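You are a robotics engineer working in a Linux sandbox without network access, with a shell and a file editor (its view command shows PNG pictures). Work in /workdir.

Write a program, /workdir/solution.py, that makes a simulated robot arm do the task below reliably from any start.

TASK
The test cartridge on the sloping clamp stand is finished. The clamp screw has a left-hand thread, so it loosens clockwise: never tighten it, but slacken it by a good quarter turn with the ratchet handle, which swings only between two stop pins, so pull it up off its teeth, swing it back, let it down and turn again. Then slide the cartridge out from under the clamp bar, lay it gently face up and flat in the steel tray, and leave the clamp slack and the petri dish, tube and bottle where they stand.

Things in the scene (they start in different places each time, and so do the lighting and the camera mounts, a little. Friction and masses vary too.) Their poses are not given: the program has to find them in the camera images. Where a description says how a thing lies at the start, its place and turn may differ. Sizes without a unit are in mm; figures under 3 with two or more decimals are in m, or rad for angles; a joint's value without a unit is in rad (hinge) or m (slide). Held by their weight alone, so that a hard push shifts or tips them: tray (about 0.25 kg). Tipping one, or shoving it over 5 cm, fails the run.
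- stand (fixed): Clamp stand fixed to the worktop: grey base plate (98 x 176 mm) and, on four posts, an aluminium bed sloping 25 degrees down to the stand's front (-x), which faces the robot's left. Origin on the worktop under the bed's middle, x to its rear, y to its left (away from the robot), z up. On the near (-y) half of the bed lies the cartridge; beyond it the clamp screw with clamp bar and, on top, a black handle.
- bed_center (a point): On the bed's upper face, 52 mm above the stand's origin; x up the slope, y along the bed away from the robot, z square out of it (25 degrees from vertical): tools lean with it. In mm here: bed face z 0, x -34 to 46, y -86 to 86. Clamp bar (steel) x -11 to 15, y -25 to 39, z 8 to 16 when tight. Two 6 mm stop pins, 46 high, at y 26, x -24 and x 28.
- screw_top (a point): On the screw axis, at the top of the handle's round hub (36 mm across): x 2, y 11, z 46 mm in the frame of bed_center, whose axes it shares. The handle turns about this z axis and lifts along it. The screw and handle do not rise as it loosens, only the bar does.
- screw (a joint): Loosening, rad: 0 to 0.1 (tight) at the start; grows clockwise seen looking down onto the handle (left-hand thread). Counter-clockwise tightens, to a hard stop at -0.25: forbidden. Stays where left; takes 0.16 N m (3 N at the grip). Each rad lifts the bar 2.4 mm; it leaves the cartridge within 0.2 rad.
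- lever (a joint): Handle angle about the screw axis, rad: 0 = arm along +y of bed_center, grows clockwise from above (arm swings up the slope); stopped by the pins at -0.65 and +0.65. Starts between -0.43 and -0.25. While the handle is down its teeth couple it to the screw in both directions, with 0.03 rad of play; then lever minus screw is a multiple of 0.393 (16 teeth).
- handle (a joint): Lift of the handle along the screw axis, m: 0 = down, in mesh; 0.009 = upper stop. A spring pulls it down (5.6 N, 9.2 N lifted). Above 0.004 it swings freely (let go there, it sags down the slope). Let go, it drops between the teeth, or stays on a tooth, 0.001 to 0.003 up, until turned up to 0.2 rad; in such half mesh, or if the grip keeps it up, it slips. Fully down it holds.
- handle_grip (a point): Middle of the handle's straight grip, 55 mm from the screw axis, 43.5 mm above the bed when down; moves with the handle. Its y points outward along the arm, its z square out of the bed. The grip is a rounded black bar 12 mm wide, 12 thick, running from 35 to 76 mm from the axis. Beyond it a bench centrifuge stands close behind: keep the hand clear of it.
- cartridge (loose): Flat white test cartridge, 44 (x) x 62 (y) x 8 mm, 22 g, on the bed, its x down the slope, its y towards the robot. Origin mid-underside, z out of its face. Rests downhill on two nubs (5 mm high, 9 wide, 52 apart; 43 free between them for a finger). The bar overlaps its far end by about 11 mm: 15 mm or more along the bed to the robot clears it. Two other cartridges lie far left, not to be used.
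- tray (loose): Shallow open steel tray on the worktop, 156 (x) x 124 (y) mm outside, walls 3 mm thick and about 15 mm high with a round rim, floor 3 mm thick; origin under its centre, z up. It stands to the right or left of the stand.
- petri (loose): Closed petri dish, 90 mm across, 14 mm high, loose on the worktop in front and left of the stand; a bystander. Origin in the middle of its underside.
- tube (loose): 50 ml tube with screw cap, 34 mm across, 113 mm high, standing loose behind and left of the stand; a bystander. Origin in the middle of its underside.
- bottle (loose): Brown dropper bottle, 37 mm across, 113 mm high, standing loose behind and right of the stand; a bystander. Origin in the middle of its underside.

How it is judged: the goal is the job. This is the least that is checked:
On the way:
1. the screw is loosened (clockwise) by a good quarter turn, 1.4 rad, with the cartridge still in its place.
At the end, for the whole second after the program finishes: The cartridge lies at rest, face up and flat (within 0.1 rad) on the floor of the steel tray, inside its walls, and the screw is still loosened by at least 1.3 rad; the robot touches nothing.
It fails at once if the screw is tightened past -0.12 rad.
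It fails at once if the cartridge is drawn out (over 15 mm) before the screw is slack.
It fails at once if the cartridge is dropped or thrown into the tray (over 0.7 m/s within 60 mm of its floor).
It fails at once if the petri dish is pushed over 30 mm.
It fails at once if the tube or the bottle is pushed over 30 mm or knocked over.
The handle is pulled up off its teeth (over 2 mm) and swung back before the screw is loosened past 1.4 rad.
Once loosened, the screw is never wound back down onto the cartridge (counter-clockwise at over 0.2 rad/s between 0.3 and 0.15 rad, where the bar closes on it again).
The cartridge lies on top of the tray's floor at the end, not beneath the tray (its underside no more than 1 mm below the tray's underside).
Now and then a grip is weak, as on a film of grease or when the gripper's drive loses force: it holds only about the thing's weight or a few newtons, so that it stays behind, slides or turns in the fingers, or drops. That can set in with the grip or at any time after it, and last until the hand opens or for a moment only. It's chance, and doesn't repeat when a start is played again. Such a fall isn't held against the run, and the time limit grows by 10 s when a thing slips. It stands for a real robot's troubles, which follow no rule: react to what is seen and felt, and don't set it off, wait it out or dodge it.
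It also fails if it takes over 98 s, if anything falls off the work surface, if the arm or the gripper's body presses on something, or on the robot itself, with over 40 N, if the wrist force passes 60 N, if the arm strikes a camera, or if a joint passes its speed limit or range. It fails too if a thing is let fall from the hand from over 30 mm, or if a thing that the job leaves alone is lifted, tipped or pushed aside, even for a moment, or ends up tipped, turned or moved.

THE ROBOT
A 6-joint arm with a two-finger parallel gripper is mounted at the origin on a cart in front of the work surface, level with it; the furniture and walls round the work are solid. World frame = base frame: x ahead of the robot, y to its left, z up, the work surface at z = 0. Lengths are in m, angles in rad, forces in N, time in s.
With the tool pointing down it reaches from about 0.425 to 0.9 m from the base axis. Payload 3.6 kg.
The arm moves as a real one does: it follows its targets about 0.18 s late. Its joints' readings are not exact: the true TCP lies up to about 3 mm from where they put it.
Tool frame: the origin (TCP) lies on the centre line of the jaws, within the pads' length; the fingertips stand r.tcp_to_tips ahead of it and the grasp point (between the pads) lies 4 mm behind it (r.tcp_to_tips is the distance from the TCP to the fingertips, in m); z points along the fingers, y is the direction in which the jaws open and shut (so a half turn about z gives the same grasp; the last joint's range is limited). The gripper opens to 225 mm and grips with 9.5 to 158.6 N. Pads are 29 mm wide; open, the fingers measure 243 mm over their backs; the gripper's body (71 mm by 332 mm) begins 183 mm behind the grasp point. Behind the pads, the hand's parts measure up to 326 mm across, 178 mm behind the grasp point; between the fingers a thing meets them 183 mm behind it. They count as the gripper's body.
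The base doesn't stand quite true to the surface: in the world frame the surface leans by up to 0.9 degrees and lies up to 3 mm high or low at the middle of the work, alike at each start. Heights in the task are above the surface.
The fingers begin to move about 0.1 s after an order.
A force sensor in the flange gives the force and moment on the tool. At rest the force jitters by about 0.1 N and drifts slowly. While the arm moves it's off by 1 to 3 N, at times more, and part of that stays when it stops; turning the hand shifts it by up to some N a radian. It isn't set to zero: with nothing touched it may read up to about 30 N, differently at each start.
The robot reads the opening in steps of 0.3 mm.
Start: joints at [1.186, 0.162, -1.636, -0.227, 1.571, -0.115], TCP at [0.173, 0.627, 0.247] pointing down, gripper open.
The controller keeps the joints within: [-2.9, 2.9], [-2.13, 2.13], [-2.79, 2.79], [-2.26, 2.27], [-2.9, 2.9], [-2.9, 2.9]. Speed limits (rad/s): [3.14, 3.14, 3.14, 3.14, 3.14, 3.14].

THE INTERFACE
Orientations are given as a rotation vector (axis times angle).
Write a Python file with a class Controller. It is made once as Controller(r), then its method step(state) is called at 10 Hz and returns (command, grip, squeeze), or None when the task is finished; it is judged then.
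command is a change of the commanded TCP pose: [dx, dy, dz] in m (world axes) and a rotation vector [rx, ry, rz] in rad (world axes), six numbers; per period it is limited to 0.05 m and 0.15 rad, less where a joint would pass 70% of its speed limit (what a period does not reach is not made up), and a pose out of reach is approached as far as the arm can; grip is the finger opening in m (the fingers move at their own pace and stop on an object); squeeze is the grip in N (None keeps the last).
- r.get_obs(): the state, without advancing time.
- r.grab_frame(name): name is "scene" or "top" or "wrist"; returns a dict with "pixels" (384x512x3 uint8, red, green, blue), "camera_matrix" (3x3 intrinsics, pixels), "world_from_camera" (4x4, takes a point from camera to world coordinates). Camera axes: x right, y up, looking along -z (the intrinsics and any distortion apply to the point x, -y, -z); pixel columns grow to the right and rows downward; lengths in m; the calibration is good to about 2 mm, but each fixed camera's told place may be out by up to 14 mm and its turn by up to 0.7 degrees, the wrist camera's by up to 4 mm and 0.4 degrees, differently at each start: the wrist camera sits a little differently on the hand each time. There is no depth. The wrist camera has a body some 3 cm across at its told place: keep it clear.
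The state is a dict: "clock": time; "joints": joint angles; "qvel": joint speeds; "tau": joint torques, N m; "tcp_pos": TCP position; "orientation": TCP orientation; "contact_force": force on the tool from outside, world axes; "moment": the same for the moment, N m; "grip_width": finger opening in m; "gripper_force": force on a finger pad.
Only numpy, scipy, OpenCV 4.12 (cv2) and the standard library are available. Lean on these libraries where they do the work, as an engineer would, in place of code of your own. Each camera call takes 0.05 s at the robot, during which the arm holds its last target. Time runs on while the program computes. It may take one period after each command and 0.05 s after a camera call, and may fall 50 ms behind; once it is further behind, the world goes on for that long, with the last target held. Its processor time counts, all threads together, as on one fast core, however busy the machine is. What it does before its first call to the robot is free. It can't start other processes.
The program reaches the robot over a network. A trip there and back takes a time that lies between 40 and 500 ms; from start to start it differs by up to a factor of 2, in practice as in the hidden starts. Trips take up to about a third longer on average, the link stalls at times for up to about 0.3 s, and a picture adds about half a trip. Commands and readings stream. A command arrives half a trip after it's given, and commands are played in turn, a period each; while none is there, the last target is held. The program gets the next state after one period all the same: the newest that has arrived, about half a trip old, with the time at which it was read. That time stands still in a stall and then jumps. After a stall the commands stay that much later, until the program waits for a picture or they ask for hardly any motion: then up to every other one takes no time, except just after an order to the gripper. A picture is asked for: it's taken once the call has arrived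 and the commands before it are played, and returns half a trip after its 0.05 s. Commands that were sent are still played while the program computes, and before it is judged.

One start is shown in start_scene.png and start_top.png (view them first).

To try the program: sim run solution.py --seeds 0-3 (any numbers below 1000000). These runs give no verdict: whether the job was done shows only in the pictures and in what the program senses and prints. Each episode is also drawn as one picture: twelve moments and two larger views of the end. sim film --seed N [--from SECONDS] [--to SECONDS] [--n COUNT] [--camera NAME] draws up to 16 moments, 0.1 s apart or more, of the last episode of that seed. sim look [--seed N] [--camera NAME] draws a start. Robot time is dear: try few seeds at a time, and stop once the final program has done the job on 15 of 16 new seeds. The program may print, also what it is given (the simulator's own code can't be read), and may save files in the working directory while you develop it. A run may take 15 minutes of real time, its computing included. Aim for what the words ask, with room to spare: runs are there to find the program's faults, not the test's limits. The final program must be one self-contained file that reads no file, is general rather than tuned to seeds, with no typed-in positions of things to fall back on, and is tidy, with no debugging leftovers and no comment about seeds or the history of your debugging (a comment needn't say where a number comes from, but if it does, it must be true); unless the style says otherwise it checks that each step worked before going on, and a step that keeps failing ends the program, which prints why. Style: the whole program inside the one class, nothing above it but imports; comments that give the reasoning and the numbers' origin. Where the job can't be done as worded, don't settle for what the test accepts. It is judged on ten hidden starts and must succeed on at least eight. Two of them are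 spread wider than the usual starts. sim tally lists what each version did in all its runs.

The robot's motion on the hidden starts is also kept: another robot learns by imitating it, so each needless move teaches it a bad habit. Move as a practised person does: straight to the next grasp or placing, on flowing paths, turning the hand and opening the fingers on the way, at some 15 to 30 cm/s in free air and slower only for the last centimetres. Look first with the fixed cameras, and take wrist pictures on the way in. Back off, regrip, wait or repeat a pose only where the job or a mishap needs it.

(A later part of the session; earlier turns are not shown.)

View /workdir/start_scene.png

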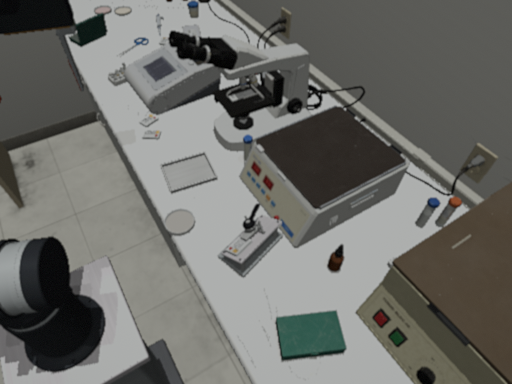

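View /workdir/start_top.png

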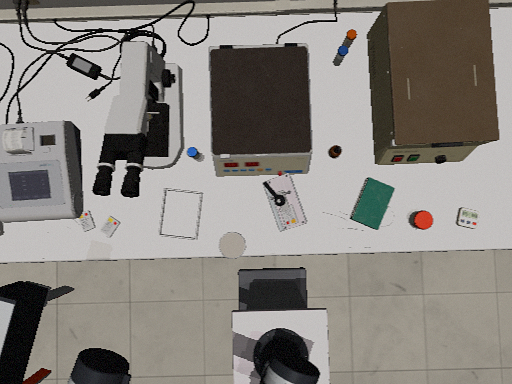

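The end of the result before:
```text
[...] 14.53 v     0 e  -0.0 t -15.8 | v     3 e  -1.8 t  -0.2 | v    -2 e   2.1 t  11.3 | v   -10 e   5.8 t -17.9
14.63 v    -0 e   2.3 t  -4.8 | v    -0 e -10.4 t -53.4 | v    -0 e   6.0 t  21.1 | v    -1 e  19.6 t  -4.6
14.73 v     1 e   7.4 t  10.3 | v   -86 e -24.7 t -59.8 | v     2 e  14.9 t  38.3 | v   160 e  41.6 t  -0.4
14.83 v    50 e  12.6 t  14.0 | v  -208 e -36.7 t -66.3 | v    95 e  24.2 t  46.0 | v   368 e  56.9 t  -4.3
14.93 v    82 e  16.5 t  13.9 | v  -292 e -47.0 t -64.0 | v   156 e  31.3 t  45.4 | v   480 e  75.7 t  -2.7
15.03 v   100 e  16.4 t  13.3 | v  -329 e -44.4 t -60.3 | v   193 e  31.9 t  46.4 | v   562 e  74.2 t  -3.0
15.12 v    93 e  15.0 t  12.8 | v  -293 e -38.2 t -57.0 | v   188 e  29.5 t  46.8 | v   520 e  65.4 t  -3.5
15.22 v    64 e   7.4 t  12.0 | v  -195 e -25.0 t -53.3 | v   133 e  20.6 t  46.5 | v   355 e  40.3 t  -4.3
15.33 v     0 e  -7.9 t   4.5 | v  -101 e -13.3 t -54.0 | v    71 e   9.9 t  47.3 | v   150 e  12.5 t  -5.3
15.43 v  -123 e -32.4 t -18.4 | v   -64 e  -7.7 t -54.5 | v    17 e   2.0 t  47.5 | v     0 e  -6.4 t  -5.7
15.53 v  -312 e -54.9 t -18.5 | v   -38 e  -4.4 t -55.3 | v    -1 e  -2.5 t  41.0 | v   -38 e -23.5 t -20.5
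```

```bash
cd /workdir; python3 - <<'E'
s=open('solution.py').read()
a=s.index('    def on_handle');
s=s[:a]+'''    def on_handle(self, lever, lift=0.0):
        """The hand on the grip, 53 mm from the axis: as far from the centrifuge as leaves the
        pads 6 mm from the stop pins. The fingertips reach 8 mm below the grip."""
        return (self.bed @ self.pose(self.AXIS, (0, 0, -lever)) @ self.pose((0, 0.053, 0.0375 + lift))
                @ self.SQUARE @ self.handle_lean)

    def handle_reading(self):
        """Where the hand is: its angle about the screw and its height over the bed."""
        x, y, z = self.apply(np.linalg.inv(self.bed), self.state["tcp_pos"]) - self.AXIS
        return np.arctan2(x, y), z

    def swing(self, levers, lifts=(0, 0)):
        return [(self.on_handle(*at), 0.04) for at in np.linspace(*zip(levers, lifts), 16)[1:]]

    def slacken(self, lever):
        """Works the ratchet until the screw is loose by over a quarter turn. In mesh, the screw's
        angle is the lever's plus a whole number of teeth, and at the start that number is one."""
        teeth = 1
        self.handle_lean = np.eye(4)
        self.handle_lean = self.within_reach(self.on_handle(lever))
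        self.opening = 0.03
        lever += 0.01       # any error had better nudge the handle clockwise
        yield from self.move([(self.on_handle(lever, 0.03), 0.15), (self.on_handle(lever), 0.08)])
        for _ in range(6):
            yield from self.stroke(lever)
            if self.handle_reading()[0] + teeth * self.TOOTH - self.PLAY > 1.6:
                return
            gained, lever = yield from self.swing_back()
            teeth += gained
        raise self.Failed("the handle keeps slipping out of the grip")

    def stroke(self, lever):
        """Pushes the handle clockwise to near its stop. The fingers leave it 2 mm of room: that
        way its spring can seat it fully, and the arm's errors put no load on it."""
        self.opening = 0.014
        self.note("stroke")
        free = self.state["contact_force"]
        blocked = lambda: np.linalg.norm(self.state["contact_force"] - free) > 35
        if not (yield from self.move(self.swing((lever, self.STROKE_END)), blocked)):
            raise self.Failed("the handle is blocked")
        if not (yield from self.wait(lambda: self.handle_reading()[0] > self.STROKE_END - 0.05)):
            raise self.Failed("the handle does not reach the end of its stroke")
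        self.note("stroke done")

    def swing_back(self):
        """Lifts the handle, swings it back by two teeth and lets it down. Returns the teeth
        that were surely gained, and the lever's angle."""
        normal = self.bed[:3, 2]
        free = self.state["contact_force"] @ normal
        pull = lambda: free - self.state["contact_force"] @ normal
        width = yield from self.close(self.HANDLE_SQUEEZE)
        if not 0.010 < width < 0.015:
            raise self.Failed("the handle is not between the fingers")
        top, seated = self.handle_reading()
        self.note("closed")
        lift = self.LIFT + self.DEAD_BAND
        yield from self.move([(self.on_handle(self.STROKE_END, lift), 0.04)])
        yield from self.wait(lambda: False, 0.7)
        self.note("lifted")
        back = top - 2 * self.TOOTH - 0.04
        yield from self.move(self.swing((self.STROKE_END, back), (lift, self.LIFT + 0.001)))
        self.note("back")
        yield from self.move([(self.on_handle(back), 0.04)])
        self.note("down")
        return 2, back

    def note(self, what):
        pass

'''+s[s.index('    # ------------------------------------------------------------------ the cartridge'):]
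s=s.replace("    # Enough for the handle","    DEAD_BAND = 0.004\n    # Enough for the handle")
s=s.replace('''        self.opening = self.CARTRIDGE_OPENING
        yield from self.move([(self.shifted(self.target, 0.035 * up), 0.12),''','''        self.opening = self.CARTRIDGE_OPENING
        yield self.command(self.target)
        yield from self.move([(self.shifted(self.target, 0.035 * up), 0.12),''')
s=s.replace("out = on_bed(0.012, -0.024, 0.025) @ grasp","out = on_bed(0.01, -0.026, 0.04) @ grasp")
s=s.replace("[(on_bed(0.012, -0.002, 0.002) @ grasp, 0.04), (on_bed(0.012, -0.022, 0.002) @ grasp, 0.06),","[(on_bed(0.001, 0, 0.003) @ grasp, 0.01), (on_bed(0.011, -0.003, 0.003) @ grasp, 0.035), (on_bed(0.011, -0.022, 0.003) @ grasp, 0.05),")
s=s.replace("max(a[2] - 0.01, over[2, 3])","max(a[2], over[2, 3])")
open('solution.py','w').write(s)
E
python3 dev.py; sim run dev_run.py --seeds 1-2; python3 show.py -2 5 19;python3 show.py -1 5 19
```

```text
seed 1: ran (28.03 s, 0.53 s of it while the program computed)
  peaks (forces smoothed over 0.04 s; joint_speed as a share of its limit): {'wrist_N': 23.75, 'joint_speed': 0.4}
  printed:
    /workdir/d/run_1799220850106.pkl
    stand [0.5083 0.0537 0.0546] yaw 0.411 lever -0.346 [ 0.0027 -0.045 ] [1.   0.99 1.  ] mount [ 0.0023  0.     -0.0032]
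    5.5 stroke
    7.5 stroke done
    10.1 closed
    11.3 lifted
    12.7 back
    13.3 down
    13.3 stroke
    15.2 stroke done
    17.6 at cartridge
    18.1 closed
    23.3 over tray
    24.9 touched [0.00064936 0.00058307 0.00074686]
    26.6 end [array([-0.0119978 ,  0.00110999,  0.003     ])]
seed 2: ran (24.96 s, 0.61 s of it while the program computed)
  peaks (forces smoothed over 0.04 s; joint_speed as a share of its limit): {'wrist_N': 25.57, 'joint_speed': 0.37}
  printed:
    /workdir/d/run_1799220849967.pkl
    stand [ 0.4789 -0.0213  0.0543] yaw 0.100 lever -0.327 [ 0.0028 -0.0436] [1.   0.99 1.  ] mount [-0.0004  0.0017 -0.002 ]
    5.5 stroke
    7.5 stroke done
    10.0 closed
    11.3 lifted
    12.7 back
    13.2 down
    13.2 stroke
    15.1 stroke done
    17.4 at cartridge
    18.0 closed
    21.1 over tray
    22.1 touched [ 0.00081625 -0.00019424  0.00233397]
    23.6 end [array([-0.00047788, -0.00126767,  0.003     ])]
seed 1 drawn, picture: /workdir/pics/film_7_1.png
seed 2 drawn, picture: /workdir/pics/film_7_2.png
2 run
5.06 lev -0.162 [-3.7 24.8 82.0] cmdz 55.7 F t,r,z [0.0 0.0 0.0] Mz 0.000 w 78.4 g 0.0 
5.15 lev -0.209 [-6.1 34.8 76.8] cmdz 48.4 F t,r,z [ 0.6  0.1 -0.2] Mz 0.013 w 66.2 g 0.0 
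5.25 lev -0.255 [-9.2 44.6 70.9] cmdz 42.4 F t,r,z [0.1 2.9 1.2] Mz 0.029 w 52.6 g 0.0 
5.35 lev -0.289 [-11.3  51.8  64.4] cmdz 38.7 F t,r,z [-0.2  2.1  0.2] Mz 0.004 w 39.1 g 0.0 
5.46 lev -0.308 [-13.1  57.0  57.7] cmdz 37.5 F t,r,z [-0.3  0.6 -1.2] Mz -0.006 w 31.0 g 0.0 
5.55 lev -0.312 [-13.1  62.1  54.2] cmdz 37.5 F t,r,z [-0.1  0.6  0.3] Mz 0.018 w 30.2 g 0.0  stroke
5.66 lev -0.313 [-13.0  64.9  49.1] cmdz 37.5 F t,r,z [0.7 1.6 0.3] Mz -0.001 w 29.9 g 0.0 
5.76 lev -0.315 [-13.6  63.6  43.6] cmdz 37.5 F t,r,z [1.3 1.5 0.1] Mz 0.014 w 29.9 g 0.0 
5.85 lev -0.315 [-13.9  62.8  40.6] cmdz 37.5 F t,r,z [0.7 0.9 0.1] Mz 0.023 w 29.9 g 0.0 
5.96 lev -0.312 [-13.6  62.4  39.1] cmdz 37.5 F t,r,z [-0.6  1.1  0.6] Mz 0.016 w 19.7 g 0.0 
6.06 lev -0.282 [-12.4  62.5  38.6] cmdz 37.5 F t,r,z [0.5 0.7 1.8] Mz 0.004 w 14.7 g 0.1 
6.16 lev -0.234 [-10.3  62.5  37.7] cmdz 37.5 F t,r,z [-0.7  2.0  1.4] Mz -0.002 w 14.1 g 0.3 
6.26 lev -0.172 [-7.7 62.2 36.5] cmdz 37.5 F t,r,z [0.4 1.3 1.0] Mz 0.011 w 14.1 g 0.4 
6.36 lev -0.103 [-4.7 61.9 35.1] cmdz 37.5 F t,r,z [-2.6  1.2  2.0] Mz -0.011 w 14.1 g 0.7 
6.45 lev -0.038 [-1.9 61.7 33.9] cmdz 37.5 F t,r,z [-2.2  1.5  1.3] Mz -0.007 w 14.1 g 0.9 
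6.56 lev 0.042 [ 2.0 61.8 33.7] cmdz 37.5 F t,r,z [-2.4  1.4  1.0] Mz -0.007 w 14.1 g 1.1 
6.65 lev 0.109 [ 5.5 62.0 34.0] cmdz 37.5 F t,r,z [-2.7 -2.5 -1.7] Mz -0.003 w 14.1 g 1.2 
6.76 lev 0.190 [ 9.5 61.5 34.1] cmdz 37.5 F t,r,z [-3.7  2.3  0.3] Mz -0.013 w 14.1 g 1.5 
6.86 lev 0.264 [13.3 60.8 34.2] cmdz 37.5 F t,r,z [-3.5  1.7  0.2] Mz -0.025 w 14.1 g 1.5 
6.95 lev 0.332 [16.6 59.8 34.3] cmdz 37.5 F t,r,z [-3.7  1.8 -0.3] Mz -0.018 w 14.1 g 1.5 
7.05 lev 0.404 [20.2 58.6 34.4] cmdz 37.5 F t,r,z [-4.3  1.7 -0.7] Mz -0.031 w 14.1 g 1.5 
7.16 lev 0.474 [23.5 57.2 34.5] cmdz 37.5 F t,r,z [-3.3  2.8 -0.5] Mz -0.034 w 14.1 g 1.5 
7.26 lev 0.520 [25.6 56.1 34.5] cmdz 37.5 F t,r,z [-2.7  1.9 -1.0] Mz -0.054 w 14.1 g 1.4 
7.35 lev 0.546 [26.9 55.5 34.8] cmdz 37.5 F t,r,z [-3.3 -0.4 -2.4] Mz -0.041 w 14.1 g 1.4 
7.46 lev 0.560 [27.8 55.2 35.7] cmdz 37.5 F t,r,z [-3.0 -1.3 -2.1] Mz -0.035 w 14.1 g 1.2  stroke done
7.56 lev 0.565 [28.4 55.3 36.7] cmdz 37.5 F t,r,z [-2.6 -1.6 -1.7] Mz -0.003 w 14.1 g 1.2 
7.65 lev 0.568 [28.9 55.5 37.3] cmdz 37.5 F t,r,z [-2.5 -2.3 -1.7] Mz -0.001 w 14.1 g 1.2 
7.75 lev 0.569 [29.6 55.7 37.7] cmdz 37.5 F t,r,z [-3.3 -2.9 -1.8] Mz -0.006 w 13.9 g 1.3 
7.84 lev 0.569 [30.2 55.4 37.7] cmdz 37.5 F t,r,z [ 0.9 -6.2 -0.7] Mz 0.152 w 12.2 g 16.0 
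7.96 lev 0.569 [30.3 55.4 37.7] cmdz 37.5 F t,r,z [ 0.3 -5.9 -0.9] Mz 0.156 w 12.2 g 16.0 
8.05 lev 0.569 [30.3 55.4 37.7] cmdz 37.5 F t,r,z [ 0.3 -5.9 -0.9] Mz 0.167 w 12.2 g 16.0 
8.14 lev 0.569 [30.3 55.4 37.7] cmdz 37.5 F t,r,z [ 0.1 -6.0 -0.9] Mz 0.155 w 12.2 g 16.0 
8.26 lev 0.569 [30.3 55.4 37.7] cmdz 37.5 F t,r,z [ 0.1 -5.9 -1.1] Mz 0.162 w 12.2 g 16.0 
8.36 lev 0.569 [30.3 55.4 37.7] cmdz 37.5 F t,r,z [ 0.2 -6.1 -1.0] Mz 0.152 w 12.2 g 16.0 
8.46 lev 0.569 [30.3 55.4 37.7] cmdz 37.5 F t,r,z [ 0.1 -6.0 -1.0] Mz 0.143 w 12.2 g 16.0 
8.56 lev 0.569 [30.3 55.4 37.7] cmdz 37.5 F t,r,z [ 0.2 -5.8 -1.0] Mz 0.149 w 12.2 g 16.0 
8.66 lev 0.569 [30.3 55.4 37.7] cmdz 37.5 F t,r,z [ 0.2 -5.9 -1.0] Mz 0.157 w 12.2 g 16.0 
8.76 lev 0.569 [30.3 55.4 37.7] cmdz 37.5 F t,r,z [ 0.1 -6.0 -1.0] Mz 0.143 w 12.2 g 16.0 
8.86 lev 0.569 [30.3 55.4 37.7] cmdz 37.5 F t,r,z [ 0.2 -5.9 -0.9] Mz 0.136 w 12.2 g 16.0 
8.95 lev 0.569 [30.3 55.4 37.7] cmdz 37.5 F t,r,z [ 0.1 -5.9 -1.0] Mz 0.144 w 12.2 g 16.0 
9.05 lev 0.569 [30.3 55.4 37.7] cmdz 37.5 F t,r,z [ 0.2 -5.7 -1.1] Mz 0.148 w 12.2 g 16.0 
9.16 lev 0.569 [30.3 55.4 37.7] cmdz 37.5 F t,r,z [ 0.1 -5.7 -1.1] Mz 0.155 w 12.2 g 16.0 
9.26 lev 0.569 [30.3 55.4 37.7] cmdz 37.5 F t,r,z [ 0.0 -5.9 -0.9] Mz 0.149 w 12.2 g 16.0 
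9.36 lev 0.569 [30.3 55.4 37.7] cmdz 37.5 F t,r,z [ 0.2 -5.7 -1.0] Mz 0.149 w 12.2 g 16.0 
9.45 lev 0.569 [30.3 55.4 37.7] cmdz 37.5 F t,r,z [ 0.0 -6.1 -1.2] Mz 0.156 w 12.2 g 16.0 
9.56 lev 0.569 [30.3 55.4 37.7] cmdz 37.5 F t,r,z [ 0.3 -5.8 -1.0] Mz 0.160 w 12.2 g 16.0 
9.65 lev 0.569 [30.3 55.4 37.7] cmdz 37.5 F t,r,z [ 0.2 -5.9 -1.0] Mz 0.163 w 12.2 g 16.0 
9.76 lev 0.569 [30.3 55.4 37.7] cmdz 37.5 F t,r,z [ 0.4 -6.0 -0.9] Mz 0.130 w 12.2 g 16.0 
9.86 lev 0.569 [30.3 55.4 37.7] cmdz 37.5 F t,r,z [ 0.2 -5.9 -1.0] Mz 0.164 w 12.2 g 16.0 
9.96 lev 0.569 [30.3 55.4 37.7] cmdz 38.1 F t,r,z [ 0.2 -5.9 -1.1] Mz 0.138 w 12.2 g 16.0  closed
10.06 lev 0.569 [30.3 55.4 37.7] cmdz 39.9 F t,r,z [ 0.3 -5.8 -0.9] Mz 0.154 w 12.2 g 16.0 
10.15 lev 0.569 [30.3 55.4 37.7] cmdz 43.0 F t,r,z [ 0.2 -5.9 -1.0] Mz 0.151 w 12.2 g 16.0 
10.25 lev 0.569 [30.3 55.4 37.7] cmdz 46.1 F t,r,z [ 0.2 -5.9 -1.1] Mz 0.141 w 12.2 g 16.0 
10.36 lev 0.569 [30.4 55.4 38.0] cmdz 47.9 F t,r,z [  0.9 -12.3  -6.6] Mz 0.168 w 12.2 g 16.1 
10.45 lev 0.571 [30.8 55.0 38.6] cmdz 48.5 F t,r,z [ 1.3 -3.6 -5.0] Mz 0.051 w 11.9 g 15.9 
10.56 lev 0.574 [31.6 54.2 40.3] cmdz 48.5 F t,r,z [-9.3  6.3 -6.5] Mz -0.493 w 11.9 g 16.0 
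10.66 lev 0.575 [32.1 53.8 42.4] cmdz 48.5 F t,r,z [-11.1   5.9  -7.5] Mz -0.575 w 12.2 g 16.1 
10.76 lev 0.576 [32.3 53.7 44.3] cmdz 48.5 F t,r,z [-11.0   5.5  -7.9] Mz -0.613 w 12.2 g 16.1 
10.85 lev 0.576 [32.4 53.6 45.4] cmdz 48.5 F t,r,z [-10.5   5.8  -8.3] Mz -0.605 w 12.2 g 16.2 
10.95 lev 0.576 [32.4 53.6 45.9] cmdz 48.5 F t,r,z [-10.1   6.2  -8.6] Mz -0.584 w 12.2 g 16.1 
11.06 lev 0.576 [32.4 53.6 46.1] cmdz 48.5 F t,r,z [-10.2   6.2  -8.8] Mz -0.582 w 12.2 g 16.1 
11.15 lev 0.576 [32.4 53.6 46.1] cmdz 48.5 F t,r,z [-10.4   6.3  -9.1] Mz -0.589 w 12.2 g 16.1 
11.26 lev 0.576 [32.4 53.6 46.1] cmdz 48.5 F t,r,z [-10.3   6.4  -8.8] Mz -0.600 w 12.2 g 16.1  lifted
11.36 lev 0.576 [32.4 53.6 46.1] cmdz 48.3 F t,r,z [-10.1   6.3  -8.9] Mz -0.604 w 12.2 g 16.1 
11.46 lev 0.576 [32.4 53.6 46.2] cmdz 48.1 F t,r,z [-10.3   6.2  -8.8] Mz -0.580 w 12.2 g 16.1 
11.56 lev 0.576 [32.4 53.6 46.1] cmdz 47.8 F t,r,z [-10.3   5.8  -8.8] Mz -0.595 w 12.2 g 16.1 
11.64 lev 0.575 [32.2 53.7 46.4] cmdz 47.5 F t,r,z [-9.6  4.7 -9.1] Mz -0.580 w 12.2 g 16.0 
11.76 lev 0.545 [31.2 54.5 47.4] cmdz 47.3 F t,r,z [-10.3   2.4  -8.7] Mz -0.553 w 12.2 g 16.0 
11.85 lev 0.501 [29.6 55.3 48.1] cmdz 47.0 F t,r,z [ -8.6   4.6 -15.6] Mz -0.578 w 12.5 g 16.0 
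11.96 lev 0.432 [26.6 56.9 48.2] cmdz 46.7 F t,r,z [ -9.4   6.6 -13.8] Mz -0.566 w 12.7 g 16.0 
12.05 lev 0.367 [23.6 58.3 48.2] cmdz 46.5 F t,r,z [ -9.5   9.3 -14.0] Mz -0.588 w 12.7 g 16.0 
12.15 lev 0.294 [20.1 59.7 48.2] cmdz 46.2 F t,r,z [-10.6  12.5 -12.8] Mz -0.591 w 12.7 g 16.0 
12.26 lev 0.212 [16.1 60.9 48.1] cmdz 45.9 F t,r,z [ -8.4  15.4 -10.8] Mz -0.549 w 12.7 g 16.0 
12.36 lev 0.137 [12.4 61.7 48.1] cmdz 45.7 F t,r,z [-9.4 18.2 -8.5] Mz -0.554 w 12.7 g 16.0 
12.46 lev 0.062 [ 8.6 62.2 48.1] cmdz 45.5 F t,r,z [-7.0 22.8 -8.6] Mz -0.515 w 12.7 g 15.9 
12.55 lev -0.007 [ 5.1 62.5 48.1] cmdz 45.5 F t,r,z [-7.3 23.5 -9.4] Mz -0.505 w 12.7 g 16.0 
12.65 lev -0.081 [ 1.0 62.6 48.0] cmdz 45.1 F t,r,z [-6.8 23.2 -7.8] Mz -0.454 w 12.7 g 15.9  back
12.76 lev -0.152 [-2.8 62.5 48.0] cmdz 43.7 F t,r,z [-6.4 20.6 -7.9] Mz -0.422 w 12.7 g 15.9 
12.85 lev -0.196 [-5.2 62.3 48.0] cmdz 41.5 F t,r,z [-7.8 16.8 -7.5] Mz -0.423 w 12.7 g 15.9 
12.96 lev -0.225 [-6.7 62.1 47.8] cmdz 39.3 F t,r,z [-6.7 13.7 -8.7] Mz -0.402 w 12.7 g 16.0 
13.06 lev -0.236 [-7.2 62.2 47.5] cmdz 37.9 F t,r,z [-7.1  9.4 -8.4] Mz -0.429 w 12.7 g 16.0 
13.16 lev -0.241 [-7.6 62.3 46.8] cmdz 37.5 F t,r,z [-6.9  0.6 -7.7] Mz -0.412 w 12.7 g 16.1 
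13.25 lev -0.247 [-8.4 62.2 44.7] cmdz 37.5 F t,r,z [-6.3 -1.4 -6.7] Mz -0.324 w 12.5 g 16.0  down stroke
13.35 lev -0.252 [-9.6 62.1 42.1] cmdz 37.5 F t,r,z [-3.0 -3.9 -7.7] Mz -0.166 w 12.2 g 15.9 
13.45 lev -0.253 [-10.3  62.1  40.5] cmdz 37.5 F t,r,z [-2.1 -5.7 -4.8] Mz -0.102 w 11.9 g 16.1 
13.56 lev -0.253 [-10.6  62.3  39.8] cmdz 37.5 F t,r,z [-1.5  0.5 -1.2] Mz 0.035 w 12.5 g 0.2 
13.65 lev -0.252 [-10.5  63.5  40.4] cmdz 37.5 F t,r,z [0.3 0.7 0.4] Mz 0.050 w 13.9 g 0.4 
13.76 lev -0.222 [-9.7 63.6 40.0] cmdz 37.5 F t,r,z [-2.0  2.6  1.0] Mz 0.041 w 14.1 g 1.1 
13.85 lev -0.178 [-8.0 63.7 39.3] cmdz 37.5 F t,r,z [-2.3  3.0  2.1] Mz 0.025 w 14.1 g 1.4 
13.96 lev -0.110 [-4.9 63.3 37.9] cmdz 37.5 F t,r,z [-0.5  1.0  1.3] Mz -0.018 w 14.1 g 0.0 
14.06 lev -0.039 [-1.7 63.0 36.4] cmdz 37.5 F t,r,z [0.3 0.7 0.7] Mz -0.018 w 14.1 g 0.1 
14.16 lev 0.034 [ 1.7 62.9 35.6] cmdz 37.5 F t,r,z [0.3 1.9 1.1] Mz -0.026 w 14.1 g 0.0 
14.26 lev 0.109 [ 5.6 63.1 35.8] cmdz 37.5 F t,r,z [-1.2 -0.0  0.4] Mz -0.036 w 14.1 g 0.3 
14.36 lev 0.184 [ 9.3 62.8 36.0] cmdz 37.5 F t,r,z [-3.1  2.0 -0.3] Mz -0.006 w 14.1 g 1.5 
14.46 lev 0.259 [13.1 62.1 36.2] cmdz 37.5 F t,r,z [-3.9  1.2 -0.7] Mz -0.014 w 14.1 g 1.5 
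14.56 lev 0.335 [16.8 61.1 36.2] cmdz 37.5 F t,r,z [-4.5  1.7 -1.1] Mz -0.011 w 14.1 g 1.5 
14.65 lev 0.403 [20.1 60.0 36.4] cmdz 37.5 F t,r,z [-4.0  2.4 -0.2] Mz -0.022 w 14.1 g 1.5 
14.76 lev 0.473 [23.7 58.5 36.4] cmdz 37.5 F t,r,z [-3.3  2.0 -0.7] Mz -0.031 w 14.1 g 1.5 
14.86 lev 0.520 [26.0 57.4 36.4] cmdz 37.5 F t,r,z [-3.6  2.0 -1.1] Mz -0.034 w 14.1 g 1.4 
14.96 lev 0.548 [27.6 56.6 36.5] cmdz 37.5 F t,r,z [-2.6  1.3 -2.0] Mz -0.054 w 14.1 g 1.4 
15.06 lev 0.560 [28.5 56.0 36.8] cmdz 37.5 F t,r,z [-2.8 -0.4 -2.0] Mz -0.014 w 14.1 g 1.3  stroke done
15.15 lev 0.565 [29.2 55.8 37.2] cmdz 39.5 F t,r,z [-3.0 -1.6 -1.6] Mz -0.019 w 14.1 g 1.2 
15.26 lev 0.568 [29.7 55.8 37.6] cmdz 45.3 F t,r,z [-2.9 -2.4 -1.6] Mz -0.011 w 14.1 g 1.2 
15.35 lev 0.569 [29.9 55.9 37.9] cmdz 55.1 F t,r,z [-2.8 -2.2 -1.4] Mz -0.018 w 14.1 g 1.0 
15.46 lev 0.570 [31.3 56.0 38.4] cmdz 64.5 F t,r,z [-0.2 -0.3  0.1] Mz -0.038 w 24.4 g 0.0 
15.56 lev 0.572 [31.8 55.8 39.6] cmdz 69.7 F t,r,z [-0.3  0.4  1.3] Mz -0.044 w 37.4 g 0.0 
15.65 lev 0.572 [32.0 52.6 40.7] cmdz 70.5 F t,r,z [-0.2 -0.7 -2.4] Mz -0.049 w 49.6 g 0.0 
15.75 lev 0.570 [32.3 52.9 48.3] cmdz 69.2 F t,r,z [-0.8  0.1  0.8] Mz -0.052 w 53.5 g 0.0 
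15.86 lev 0.562 [31.8 51.0 58.0] cmdz 67.8 F t,r,z [-0.3  1.6  1.3] Mz -0.087 w 54.0 g 0.0 
15.96 lev 0.521 [30.7 46.7 66.8] cmdz 65.2 F t,r,z [-1.0  4.5  2.5] Mz -0.039 w 54.0 g 0.0 
16.06 lev 0.452 [28.4 37.5 72.6] cmdz 59.6 F t,r,z [-1.2  2.2  2.3] Mz -0.046 w 54.0 g 0.0 
16.16 lev 0.359 [24.1 21.4 73.2] cmdz 50.5 F t,r,z [-0.4 -0.5 -0.4] Mz -0.043 w 54.0 g 0.0 
16.25 lev 0.266 [19.7  5.1 72.4] cmdz 39.3 F t,r,z [0.6 0.6 1.4] Mz -0.040 w 54.0 g 0.0 
16.35 lev 0.169 [ 15.1 -12.7  69.5] cmdz 29.1 F t,r,z [1.0 2.2 3.3] Mz -0.003 w 54.0 g 0.0 
16.45 lev 0.091 [ 11.1 -27.6  63.9] cmdz 21.5 F t,r,z [-0.4 -1.2  0.2] Mz -0.006 w 54.0 g 0.0 
16.56 lev 0.040 [  8.3 -35.9  56.7] cmdz 16.4 F t,r,z [ 0.4  0.1 -1.6] Mz 0.000 w 54.0 g 0.0 
16.66 lev 0.018 [  7.0 -38.1  49.8] cmdz 13.1 F t,r,z [-0.1  0.6  1.0] Mz -0.008 w 54.0 g 0.0 
16.76 lev 0.010 [  6.2 -39.3  40.4] cmdz 11.2 F t,r,z [ 0.9 -0.7  0.6] Mz -0.024 w 54.0 g 0.0 
16.79 lev 0.008 [  6.1 -39.5  37.4] cmdz 10.5 F t,r,z [ 0.4  0.2 -0.2] Mz 0.009 w 54.0 g 0.0 
16.96 lev 0.006 [  5.7 -39.9  25.7] cmdz 10.5 F t,r,z [-0.2  1.2  0.9] Mz 0.009 w 54.0 g 0.0 
17.06 lev 0.003 [  5.5 -40.5  20.6] cmdz 10.5 F t,r,z [-0.1  1.5  0.6] Mz -0.016 w 54.0 g 0.0 
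17.15 lev 0.001 [  5.3 -41.5  17.2] cmdz 10.5 F t,r,z [-0.2  0.2  0.5] Mz -0.014 w 54.0 g 0.0 
17.26 lev -0.000 [  4.6 -42.4  14.2] cmdz 10.5 F t,r,z [-0.2  1.0  0.6] Mz -0.003 w 54.0 g 0.0 
17.36 lev -0.001 [  4.3 -42.9  12.5] cmdz 10.5 F t,r,z [-0.3  0.7  0.9] Mz -0.016 w 54.0 g 0.0 
17.45 lev -0.001 [  4.1 -43.2  11.7] cmdz 10.5 F t,r,z [-0.1  1.0  0.2] Mz -0.022 w 54.0 g 0.0  at cartridge
17.56 lev -0.001 [  4.0 -43.4  11.3] cmdz 10.5 F t,r,z [0.1 1.1 0.7] Mz -0.018 w 54.0 g 0.0 
17.65 lev -0.002 [  3.9 -43.4  11.2] cmdz 10.5 F t,r,z [0.4 1.1 0.6] Mz -0.009 w 54.0 g 0.0 
17.76 lev -0.002 [  3.9 -43.4  11.1] cmdz 10.5 F t,r,z [-0.2  1.2  0.7] Mz -0.026 w 52.9 g 0.0 
17.86 lev -0.002 [  3.8 -43.5  11.1] cmdz 10.5 F t,r,z [0.0 0.9 0.7] Mz -0.001 w 43.8 g 10.8 
17.96 lev -0.002 [  3.8 -43.4  11.1] cmdz 10.7 F t,r,z [0.1 0.8 0.6] Mz -0.013 w 43.8 g 12.0  closed
18.06 lev -0.002 [  3.8 -43.4  11.1] cmdz 11.1 F t,r,z [-0.1  0.7  0.7] Mz -0.003 w 43.8 g 12.0 
18.16 lev -0.002 [  3.8 -43.4  11.1] cmdz 12.0 F t,r,z [0.1 1.1 0.8] Mz -0.012 w 43.8 g 12.0 
18.26 lev -0.002 [  3.8 -43.4  11.1] cmdz 12.8 F t,r,z [0.1 1.0 0.8] Mz -0.004 w 43.8 g 12.0 
18.36 lev -0.002 [  3.8 -43.4  11.1] cmdz 13.3 F t,r,z [0.2 0.8 0.8] Mz -0.016 w 43.8 g 12.0 
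18.45 lev -0.002 [  3.8 -43.4  11.1] cmdz 13.5 F t,r,z [0.1 1.0 0.7] Mz -0.005 w 43.8 g 12.0 
18.55 lev -0.002 [  3.8 -43.4  11.1] cmdz 13.5 F t,r,z [-0.0  1.7  2.5] Mz -0.020 w 43.8 g 12.0 
18.65 lev -0.003 [  3.8 -44.1  11.0] cmdz 13.5 F t,r,z [-0.1  3.6 10.0] Mz -0.015 w 43.8 g 12.0 
18.76 lev -0.003 [  4.2 -45.3  11.1] cmdz 13.5 F t,r,z [-1.1  1.2  1.6] Mz -0.019 w 43.8 g 12.0 
18.86 lev -0.004 [  6.3 -46.0  11.8] cmdz 13.5 F t,r,z [-0.9  1.2 -0.0] Mz -0.026 w 43.8 g 12.0 
18.94 lev -0.003 [  8.7 -45.6  13.2] cmdz 15.0 F t,r,z [-0.8  1.1 -0.4] Mz -0.019 w 43.8 g 12.0 
18.97 lev -0.002 [  9.4 -45.6  13.6] cmdz 19.5 F t,r,z [-3.0  2.1 -7.4] Mz 0.014 w 43.8 g 12.0 
5.05 lev -0.055 [-17.9   6.8  91.3] cmdz 57.2 F t,r,z [0.0 0.0 0.0] Mz 0.000 w 89.7 g 0.0 
5.14 lev -0.116 [-17.2  17.2  85.6] cmdz 49.4 F t,r,z [1.9 2.2 0.2] Mz 0.019 w 77.3 g 0.0 
5.24 lev -0.185 [-16.4  29.3  78.8] cmdz 42.8 F t,r,z [ 0.1  4.1 -1.0] Mz 0.028 w 64.0 g 0.0 
5.35 lev -0.253 [-15.5  41.1  71.1] cmdz 38.8 F t,r,z [ 2.8  2.3 -0.5] Mz 0.040 w 49.3 g 0.0 
5.45 lev -0.297 [-15.2  48.9  63.7] cmdz 37.5 F t,r,z [ 2.4  4.3 -0.6] Mz 0.023 w 35.7 g 0.0 
5.54 lev -0.321 [-15.1  53.5  57.0] cmdz 37.5 F t,r,z [ 3.0  3.5 -0.9] Mz 0.056 w 30.7 g 0.0  stroke
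5.65 lev -0.330 [-14.3  59.6  52.0] cmdz 37.5 F t,r,z [ 2.3  3.7 -1.5] Mz 0.067 w 30.2 g 0.0 
5.75 lev -0.332 [-13.7  63.0  47.6] cmdz 37.5 F t,r,z [2.4 4.4 0.2] Mz 0.076 w 29.9 g 0.0 
5.84 lev -0.334 [-14.3  62.6  43.0] cmdz 37.5 F t,r,z [ 2.8  3.3 -0.9] Mz 0.060 w 29.9 g 0.0 
5.95 lev -0.334 [-14.7  62.0  39.9] cmdz 37.5 F t,r,z [ 1.5  3.1 -0.9] Mz 0.033 w 28.5 g 0.0 
6.05 lev -0.329 [-14.3  62.0  38.9] cmdz 37.5 F t,r,z [ 2.7  3.0 -0.2] Mz 0.083 w 18.0 g 0.0 
6.15 lev -0.297 [-13.1  61.8  38.2] cmdz 37.5 F t,r,z [ 1.8  3.6 -0.2] Mz 0.062 w 14.4 g 0.0 
6.25 lev -0.252 [-11.2  61.4  37.4] cmdz 37.5 F t,r,z [0.8 3.9 1.0] Mz 0.077 w 14.1 g 0.2 
6.35 lev -0.193 [-8.7 60.8 36.3] cmdz 37.5 F t,r,z [ 0.1  3.0 -0.3] Mz 0.066 w 14.1 g 0.4 
6.45 lev -0.129 [-6.3 60.0 35.0] cmdz 37.5 F t,r,z [-0.1  4.0 -0.1] Mz 0.061 w 14.1 g 0.6 
6.55 lev -0.061 [-3.6 59.3 33.7] cmdz 37.5 F t,r,z [-1.7  3.9  1.8] Mz 0.051 w 14.1 g 0.8 
6.65 lev 0.007 [-0.7 58.8 32.6] cmdz 37.5 F t,r,z [-0.6  4.4  3.7] Mz 0.086 w 14.1 g 2.4 
6.73 lev 0.064 [ 2.0 58.7 31.9] cmdz 37.5 F t,r,z [-0.6  4.2  4.5] Mz 0.070 w 14.1 g 3.1 
6.83 lev 0.133 [ 5.4 58.3 31.7] cmdz 37.5 F t,r,z [-4.3  4.9  1.8] Mz 0.088 w 14.1 g 2.6 
6.95 lev 0.215 [ 9.5 58.0 31.8] cmdz 37.5 F t,r,z [-4.4  1.3  2.2] Mz 0.036 w 14.1 g 1.9 
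7.05 lev 0.285 [13.2 57.7 32.1] cmdz 37.5 F t,r,z [-3.9 -1.2 -1.2] Mz 0.064 w 14.1 g 1.4 
7.14 lev 0.349 [16.8 57.4 32.5] cmdz 37.5 F t,r,z [-4.9 -2.2 -1.1] Mz 0.075 w 14.1 g 1.4 
7.25 lev 0.424 [20.9 57.3 33.4] cmdz 37.5 F t,r,z [-4.0 -2.6 -2.4] Mz 0.037 w 14.1 g 1.3 
7.34 lev 0.478 [23.8 56.4 33.7] cmdz 37.5 F t,r,z [-3.9 -2.3 -1.7] Mz 0.024 w 14.1 g 1.3 
7.44 lev 0.522 [25.9 55.3 33.7] cmdz 37.5 F t,r,z [-4.4 -1.7 -1.3] Mz 0.033 w 14.1 g 1.3 
7.55 lev 0.549 [27.5 54.9 34.4] cmdz 37.5 F t,r,z [-3.8 -2.6 -3.0] Mz 0.047 w 14.1 g 1.2  stroke done
7.65 lev 0.561 [28.7 55.2 35.7] cmdz 37.5 F t,r,z [-3.7 -2.2 -2.7] Mz 0.044 w 14.1 g 1.2 
7.75 lev 0.566 [29.4 55.6 36.8] cmdz 37.5 F t,r,z [-3.4 -2.0 -2.3] Mz 0.078 w 14.1 g 1.2 
7.84 lev 0.568 [29.8 55.7 37.4] cmdz 37.5 F t,r,z [-4.4 -2.3 -2.2] Mz 0.067 w 14.1 g 1.2 
7.95 lev 0.569 [30.0 55.8 37.8] cmdz 37.5 F t,r,z [-5.1 -1.6 -3.0] Mz 0.066 w 13.0 g 1.4 
8.04 lev 0.569 [30.3 55.7 37.8] cmdz 37.5 F t,r,z [ 1.0 -2.8 -2.8] Mz 0.300 w 12.5 g 15.9 
8.14 lev 0.569 [30.4 55.6 37.8] cmdz 37.5 F t,r,z [ 0.5 -2.8 -2.9] Mz 0.305 w 12.5 g 15.9 
8.25 lev 0.570 [30.4 55.6 37.8] cmdz 37.5 F t,r,z [ 0.5 -3.2 -3.3] Mz 0.307 w 12.5 g 15.9 
8.35 lev 0.569 [30.4 55.6 37.8] cmdz 37.5 F t,r,z [ 0.5 -3.2 -3.2] Mz 0.292 w 12.5 g 15.9 
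8.44 lev 0.569 [30.4 55.6 37.8] cmdz 37.5 F t,r,z [ 0.4 -3.5 -3.1] Mz 0.287 w 12.5 g 15.9 
8.54 lev 0.571 [30.4 55.6 37.8] cmdz 37.5 F t,r,z [ 0.4 -4.6 -3.5] Mz 0.281 w 12.5 g 15.9 
8.63 lev 0.571 [30.5 55.6 37.8] cmdz 37.5 F t,r,z [ 0.4 -4.9 -3.3] Mz 0.285 w 12.5 g 15.9 
8.74 lev 0.571 [30.5 55.6 37.8] cmdz 37.5 F t,r,z [ 0.3 -4.7 -3.4] Mz 0.282 w 12.5 g 15.9 
8.85 lev 0.571 [30.5 55.6 37.8] cmdz 37.5 F t,r,z [ 0.2 -5.6 -3.6] Mz 0.264 w 12.5 g 15.9 
8.95 lev 0.571 [30.6 55.5 37.8] cmdz 37.5 F t,r,z [-0.1 -5.9 -3.5] Mz 0.259 w 12.5 g 15.9 
9.04 lev 0.571 [30.6 55.6 37.8] cmdz 37.5 F t,r,z [-0.1 -6.0 -3.5] Mz 0.258 w 12.5 g 15.9 
9.14 lev 0.571 [30.6 55.5 37.8] cmdz 37.5 F t,r,z [-0.2 -5.8 -3.4] Mz 0.286 w 12.5 g 15.9 
9.25 lev 0.571 [30.6 55.6 37.8] cmdz 37.5 F t,r,z [-0.2 -5.8 -3.4] Mz 0.288 w 12.5 g 15.9 
9.35 lev 0.571 [30.6 55.6 37.8] cmdz 37.5 F t,r,z [ 0.0 -6.0 -3.5] Mz 0.279 w 12.5 g 15.9 
9.45 lev 0.571 [30.6 55.6 37.8] cmdz 37.5 F t,r,z [ 0.0 -6.0 -3.4] Mz 0.269 w 12.5 g 15.9 
9.55 lev 0.571 [30.5 55.6 37.8] cmdz 37.5 F t,r,z [-0.2 -5.9 -3.5] Mz 0.286 w 12.5 g 15.9 
9.63 lev 0.571 [30.6 55.5 37.8] cmdz 37.5 F t,r,z [-0.3 -5.8 -3.6] Mz 0.279 w 12.5 g 15.9 
9.75 lev 0.571 [30.6 55.6 37.8] cmdz 37.5 F t,r,z [-0.0 -5.9 -3.3] Mz 0.280 w 12.5 g 15.9 
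9.82 lev 0.571 [30.6 55.5 37.8] cmdz 37.5 F t,r,z [-0.1 -6.1 -3.5] Mz 0.265 w 12.5 g 15.9 
9.94 lev 0.571 [30.6 55.5 37.8] cmdz 37.5 F t,r,z [-0.2 -6.0 -3.4] Mz 0.275 w 12.5 g 15.9 
10.05 lev 0.571 [30.6 55.5 37.8] cmdz 38.1 F t,r,z [-0.2 -6.0 -3.2] Mz 0.287 w 12.5 g 15.9  closed
10.14 lev 0.571 [30.6 55.5 37.8] cmdz 39.9 F t,r,z [ 0.0 -6.0 -3.4] Mz 0.262 w 12.5 g 15.9 
10.24 lev 0.571 [30.5 55.6 37.8] cmdz 43.0 F t,r,z [-0.1 -5.9 -3.3] Mz 0.280 w 12.5 g 15.9 
10.35 lev 0.571 [30.6 55.6 37.8] cmdz 46.1 F t,r,z [ 0.1 -6.1 -3.3] Mz 0.242 w 12.5 g 15.9 
10.45 lev 0.571 [30.6 55.6 37.8] cmdz 47.9 F t,r,z [-0.2 -5.9 -3.4] Mz 0.278 w 12.5 g 15.9 
10.53 lev 0.571 [30.7 55.6 38.1] cmdz 48.5 F t,r,z [ -0.2 -12.9  -8.8] Mz 0.279 w 12.5 g 15.9 
10.65 lev 0.573 [31.2 55.2 39.2] cmdz 48.5 F t,r,z [ 1.6 -8.6 -6.4] Mz 0.198 w 12.2 g 16.0 
10.74 lev 0.575 [32.0 54.4 40.7] cmdz 48.5 F t,r,z [-5.3  6.8 -9.0] Mz -0.200 w 11.9 g 16.0 
10.85 lev 0.576 [32.2 54.2 43.5] cmdz 48.5 F t,r,z [-8.3  6.0 -7.8] Mz -0.300 w 11.9 g 16.0 
10.95 lev 0.576 [32.2 54.2 45.5] cmdz 48.5 F t,r,z [-8.1  6.8 -8.9] Mz -0.302 w 11.9 g 16.0 
11.04 lev 0.576 [32.2 54.1 46.5] cmdz 48.5 F t,r,z [-7.4  6.6 -9.6] Mz -0.289 w 11.9 g 16.0 
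11.15 lev 0.576 [32.2 54.1 47.0] cmdz 48.5 F t,r,z [ -8.0   7.0 -10.4] Mz -0.287 w 11.9 g 16.0 
11.24 lev 0.576 [32.2 54.1 47.2] cmdz 48.5 F t,r,z [ -8.0   7.0 -10.3] Mz -0.310 w 11.9 g 16.0 
11.35 lev 0.576 [32.1 54.1 47.2] cmdz 48.5 F t,r,z [ -7.9   7.3 -10.5] Mz -0.319 w 11.9 g 16.0  lifted
11.44 lev 0.576 [32.2 54.1 47.2] cmdz 48.3 F t,r,z [ -7.7   7.4 -10.4] Mz -0.297 w 11.9 g 16.0 
11.53 lev 0.576 [32.2 54.1 47.2] cmdz 48.1 F t,r,z [ -7.8   7.4 -10.4] Mz -0.289 w 11.9 g 16.0 
11.64 lev 0.576 [32.2 54.1 47.2] cmdz 47.8 F t,r,z [ -7.9   7.4 -10.4] Mz -0.280 w 11.9 g 16.0 
11.75 lev 0.576 [32.2 54.1 47.2] cmdz 47.5 F t,r,z [ -7.9   6.9 -10.3] Mz -0.308 w 11.9 g 16.0 
11.85 lev 0.572 [31.8 54.3 47.5] cmdz 47.3 F t,r,z [ -4.1   5.6 -10.6] Mz -0.176 w 11.9 g 16.0 
11.95 lev 0.542 [30.7 54.9 48.1] cmdz 47.0 F t,r,z [ -6.6   5.3 -15.6] Mz -0.304 w 11.9 g 16.0 
12.04 lev 0.497 [28.9 55.7 48.9] cmdz 46.7 F t,r,z [ -7.9   6.2 -20.8] Mz -0.380 w 12.2 g 16.0 
12.15 lev 0.428 [25.7 57.3 49.0] cmdz 46.5 F t,r,z [ -8.5   8.5 -22.2] Mz -0.367 w 12.2 g 16.0 
12.25 lev 0.357 [22.2 58.8 49.0] cmdz 46.2 F t,r,z [ -8.1  10.7 -20.1] Mz -0.371 w 12.2 g 16.0 
12.35 lev 0.283 [18.5 60.1 48.9] cmdz 45.9 F t,r,z [ -6.8  13.9 -19.6] Mz -0.341 w 12.2 g 16.0 
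12.45 lev 0.208 [14.6 61.2 48.9] cmdz 45.7 F t,r,z [ -6.1  16.2 -16.7] Mz -0.329 w 12.2 g 16.0 
12.54 lev 0.139 [11.0 62.0 48.8] cmdz 45.5 F t,r,z [ -5.7  18.1 -14.7] Mz -0.322 w 11.9 g 16.0 
12.64 lev 0.064 [ 7.0 62.4 48.7] cmdz 45.5 F t,r,z [ -4.7  21.4 -13.3] Mz -0.294 w 11.9 g 16.0 
12.74 lev -0.012 [ 3.1 62.7 48.7] cmdz 45.1 F t,r,z [ -3.7  14.5 -13.6] Mz -0.276 w 11.9 g 16.0  back
12.85 lev -0.091 [-0.9 62.9 48.5] cmdz 43.7 F t,r,z [ -5.9   1.6 -16.4] Mz -0.302 w 12.2 g 16.0 
12.95 lev -0.154 [-4.1 62.7 48.3] cmdz 41.5 F t,r,z [ -5.6  -1.0 -13.6] Mz -0.310 w 12.2 g 16.0 
13.05 lev -0.199 [-6.5 62.4 48.2] cmdz 39.3 F t,r,z [ -6.1  -0.4 -12.1] Mz -0.323 w 12.2 g 16.0 
13.14 lev -0.225 [-8.0 62.2 47.9] cmdz 37.9 F t,r,z [-5.3 -2.1 -8.7] Mz -0.302 w 12.2 g 16.0 
13.25 lev -0.238 [-8.9 62.0 47.1] cmdz 37.5 F t,r,z [-3.5 -2.7 -9.1] Mz -0.229 w 11.9 g 16.0 
13.35 lev -0.242 [-9.4 62.0 46.1] cmdz 37.5 F t,r,z [-2.0 -4.9 -9.0] Mz -0.164 w 11.9 g 16.0  down stroke
13.45 lev -0.245 [-9.6 62.0 44.5] cmdz 37.5 F t,r,z [-0.8 -7.3 -8.3] Mz -0.129 w 11.9 g 16.0 
13.54 lev -0.246 [-9.9 62.1 43.1] cmdz 37.5 F t,r,z [-0.2 -8.5 -7.7] Mz -0.055 w 11.9 g 16.0 
13.64 lev -0.248 [-10.0  62.1  41.7] cmdz 37.5 F t,r,z [ 0.6 -9.7 -7.9] Mz -0.031 w 11.9 g 16.0 
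13.75 lev -0.248 [-10.0  62.7  41.4] cmdz 37.5 F t,r,z [-0.0  5.9  1.1] Mz 0.083 w 12.7 g 0.1 
13.85 lev -0.243 [-9.3 64.0 41.9] cmdz 37.5 F t,r,z [0.6 4.3 0.1] Mz 0.084 w 13.9 g 0.4 
13.95 lev -0.213 [-8.2 63.4 40.5] cmdz 37.5 F t,r,z [-0.7  3.6  0.3] Mz 0.084 w 14.1 g 0.7 
14.05 lev -0.163 [-6.0 62.8 39.4] cmdz 37.5 F t,r,z [2.0 2.7 0.4] Mz 0.064 w 14.1 g 0.2 
14.14 lev -0.105 [-3.5 62.0 38.2] cmdz 37.5 F t,r,z [ 0.9  2.9 -0.0] Mz 0.038 w 14.1 g 0.0 
14.25 lev -0.028 [-0.1 61.1 36.6] cmdz 37.5 F t,r,z [1.6 1.9 0.7] Mz 0.032 w 14.1 g 0.0 
14.35 lev 0.044 [ 3.1 60.3 35.2] cmdz 37.5 F t,r,z [0.2 1.9 0.1] Mz 0.043 w 14.1 g 0.1 
14.43 lev 0.105 [ 5.8 59.5 34.1] cmdz 37.5 F t,r,z [-2.8  1.7 -0.7] Mz 0.046 w 14.1 g 0.7 
14.54 lev 0.186 [ 9.8 59.1 34.0] cmdz 37.5 F t,r,z [-4.6  2.2  0.9] Mz 0.062 w 14.1 g 1.5 
14.64 lev 0.261 [13.9 58.7 34.2] cmdz 37.5 F t,r,z [-3.8 -1.5 -0.4] Mz 0.057 w 14.1 g 1.4 
14.75 lev 0.343 [18.5 58.4 34.8] cmdz 37.5 F t,r,z [-4.1 -1.5 -2.6] Mz 0.062 w 14.1 g 1.4 
14.85 lev 0.417 [22.7 58.2 35.7] cmdz 37.5 F t,r,z [-3.8 -2.0 -0.6] Mz 0.072 w 14.1 g 1.3 
14.94 lev 0.476 [26.1 58.1 36.5] cmdz 37.5 F t,r,z [-3.8 -1.7 -1.4] Mz 0.066 w 14.1 g 1.3 
15.05 lev 0.526 [28.4 57.2 36.6] cmdz 37.5 F t,r,z [-4.2 -2.8 -1.5] Mz 0.058 w 14.1 g 1.2 
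15.15 lev 0.551 [29.5 56.5 36.8] cmdz 37.5 F t,r,z [-3.7 -2.4 -2.8] Mz 0.055 w 14.1 g 1.2  stroke done
15.25 lev 0.562 [30.1 56.2 37.3] cmdz 39.5 F t,r,z [-4.6 -1.7 -3.3] Mz 0.063 w 14.1 g 1.2 
15.32 lev 0.566 [30.4 56.1 37.5] cmdz 45.3 F t,r,z [-4.6 -1.4 -3.5] Mz 0.053 w 14.1 g 1.2 
15.45 lev 0.569 [30.6 56.0 37.9] cmdz 55.0 F t,r,z [-4.3 -1.1 -3.2] Mz 0.079 w 14.1 g 1.2 
15.55 lev 0.570 [30.8 55.9 38.0] cmdz 64.6 F t,r,z [-2.8 -1.1 -2.2] Mz 0.067 w 15.0 g 0.5 
15.64 lev 0.571 [31.1 56.1 38.5] cmdz 70.0 F t,r,z [-1.7 -0.9 -1.6] Mz 0.032 w 24.4 g 0.0 
15.75 lev 0.573 [32.0 56.3 40.4] cmdz 71.2 F t,r,z [-2.4  0.1 -0.3] Mz 0.025 w 38.5 g 0.0 
15.85 lev 0.573 [31.4 52.7 42.2] cmdz 70.3 F t,r,z [-1.4 -1.9 -3.2] Mz 0.005 w 50.7 g 0.0 
15.94 lev 0.570 [31.4 52.4 49.1] cmdz 69.5 F t,r,z [-1.6  1.0 -1.5] Mz -0.003 w 53.5 g 0.0 
16.04 lev 0.561 [31.0 50.4 57.8] cmdz 67.3 F t,r,z [-2.1  0.3 -1.1] Mz -0.018 w 54.0 g 0.0 
16.14 lev 0.523 [29.5 43.5 64.4] cmdz 61.9 F t,r,z [-1.6 -0.1  0.1] Mz -0.036 w 54.0 g 0.0 
16.25 lev 0.445 [25.7 30.0 67.8] cmdz 52.9 F t,r,z [-2.7  0.9 -0.3] Mz -0.044 w 54.0 g 0.0 
16.35 lev 0.351 [21.0 13.8 68.5] cmdz 41.8 F t,r,z [-0.6  0.3  0.0] Mz -0.088 w 54.0 g 0.0 
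16.45 lev 0.251 [15.7 -2.5 68.9] cmdz 31.6 F t,r,z [-1.2  1.7 -0.2] Mz -0.117 w 54.0 g 0.0 
16.54 lev 0.166 [ 11.4 -15.1  68.8] cmdz 23.9 F t,r,z [-0.8  1.3  0.4] Mz -0.187 w 54.0 g 0.0 
16.64 lev 0.093 [  8.6 -26.3  65.8] cmdz 18.8 F t,r,z [0.9 2.5 1.2] Mz -0.189 w 54.0 g 0.0 
16.75 lev 0.043 [  6.0 -35.7  59.2] cmdz 15.6 F t,r,z [0.4 0.7 1.4] Mz -0.190 w 54.0 g 0.0 
16.84 lev 0.020 [  4.3 -39.0  51.3] cmdz 13.6 F t,r,z [-0.1  3.4 -0.4] Mz -0.202 w 54.0 g 0.0 
16.95 lev 0.010 [  3.6 -40.5  40.7] cmdz 13.0 F t,r,z [1.0 2.6 0.9] Mz -0.220 w 54.0 g 0.0 
17.05 lev 0.007 [  3.3 -40.9  32.5] cmdz 13.0 F t,r,z [ 0.4  3.0 -0.3] Mz -0.216 w 54.0 g 0.0 
17.15 lev 0.004 [  3.5 -41.4  25.7] cmdz 13.0 F t,r,z [ 0.0  4.0 -0.1] Mz -0.215 w 54.0 g 0.0 
17.25 lev 0.001 [  3.6 -42.1  20.3] cmdz 13.0 F t,r,z [ 0.3  2.8 -0.7] Mz -0.226 w 54.0 g 0.0 
17.34 lev -0.000 [  3.6 -42.7  17.0] cmdz 13.0 F t,r,z [ 0.5  2.7 -1.6] Mz -0.230 w 54.0 g 0.0 
17.45 lev -0.001 [  3.6 -43.0  14.9] cmdz 13.0 F t,r,z [0.6 3.1 0.4] Mz -0.236 w 54.0 g 0.0 
17.55 lev -0.001 [  3.7 -43.2  14.1] cmdz 13.0 F t,r,z [ 0.4  3.1 -0.0] Mz -0.238 w 54.0 g 0.0  at cartridge
17.65 lev -0.002 [  3.7 -43.2  13.8] cmdz 13.0 F t,r,z [0.6 2.9 0.1] Mz -0.237 w 54.0 g 0.0 
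17.75 lev -0.002 [  3.7 -43.3  13.7] cmdz 13.0 F t,r,z [0.7 3.1 0.4] Mz -0.224 w 54.0 g 0.0 
17.85 lev -0.002 [  3.7 -43.3  13.6] cmdz 13.0 F t,r,z [0.5 3.3 0.4] Mz -0.235 w 54.0 g 0.0 
17.95 lev -0.002 [  3.7 -43.4  13.6] cmdz 13.0 F t,r,z [0.1 3.2 0.5] Mz -0.238 w 52.9 g 0.0 
18.04 lev -0.002 [  3.7 -43.4  13.5] cmdz 13.0 F t,r,z [0.4 3.1 0.6] Mz -0.231 w 43.8 g 6.4 
18.14 lev -0.002 [  3.7 -43.3  13.5] cmdz 13.1 F t,r,z [0.4 3.1 0.3] Mz -0.230 w 43.2 g 11.9  closed
18.25 lev -0.002 [  3.7 -43.4  13.5] cmdz 13.6 F t,r,z [0.5 3.2 0.5] Mz -0.241 w 43.2 g 11.9 
18.35 lev -0.002 [  3.7 -43.4  13.5] cmdz 14.4 F t,r,z [0.5 3.3 0.4] Mz -0.241 w 43.2 g 11.9 
18.44 lev -0.002 [  3.7 -43.4  13.5] cmdz 15.3 F t,r,z [0.4 3.2 0.7] Mz -0.233 w 43.2 g 11.9 
18.54 lev -0.002 [  3.7 -43.3  13.6] cmdz 15.8 F t,r,z [0.3 3.3 0.6] Mz -0.235 w 43.2 g 11.9 
18.65 lev -0.002 [  3.7 -43.4  13.5] cmdz 16.0 F t,r,z [0.3 3.1 0.5] Mz -0.228 w 43.2 g 11.9 
18.75 lev -0.002 [  3.7 -43.4  13.5] cmdz 16.0 F t,r,z [0.5 3.1 0.6] Mz -0.239 w 43.2 g 11.9 
18.85 lev -0.002 [  3.7 -43.4  13.5] cmdz 16.0 F t,r,z [0.4 3.3 0.6] Mz -0.232 w 43.2 g 11.9 
18.94 lev -0.003 [  3.6 -44.0  13.4] cmdz 16.0 F t,r,z [1.0 5.0 9.8] Mz -0.224 w 43.2 g 12.2
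```

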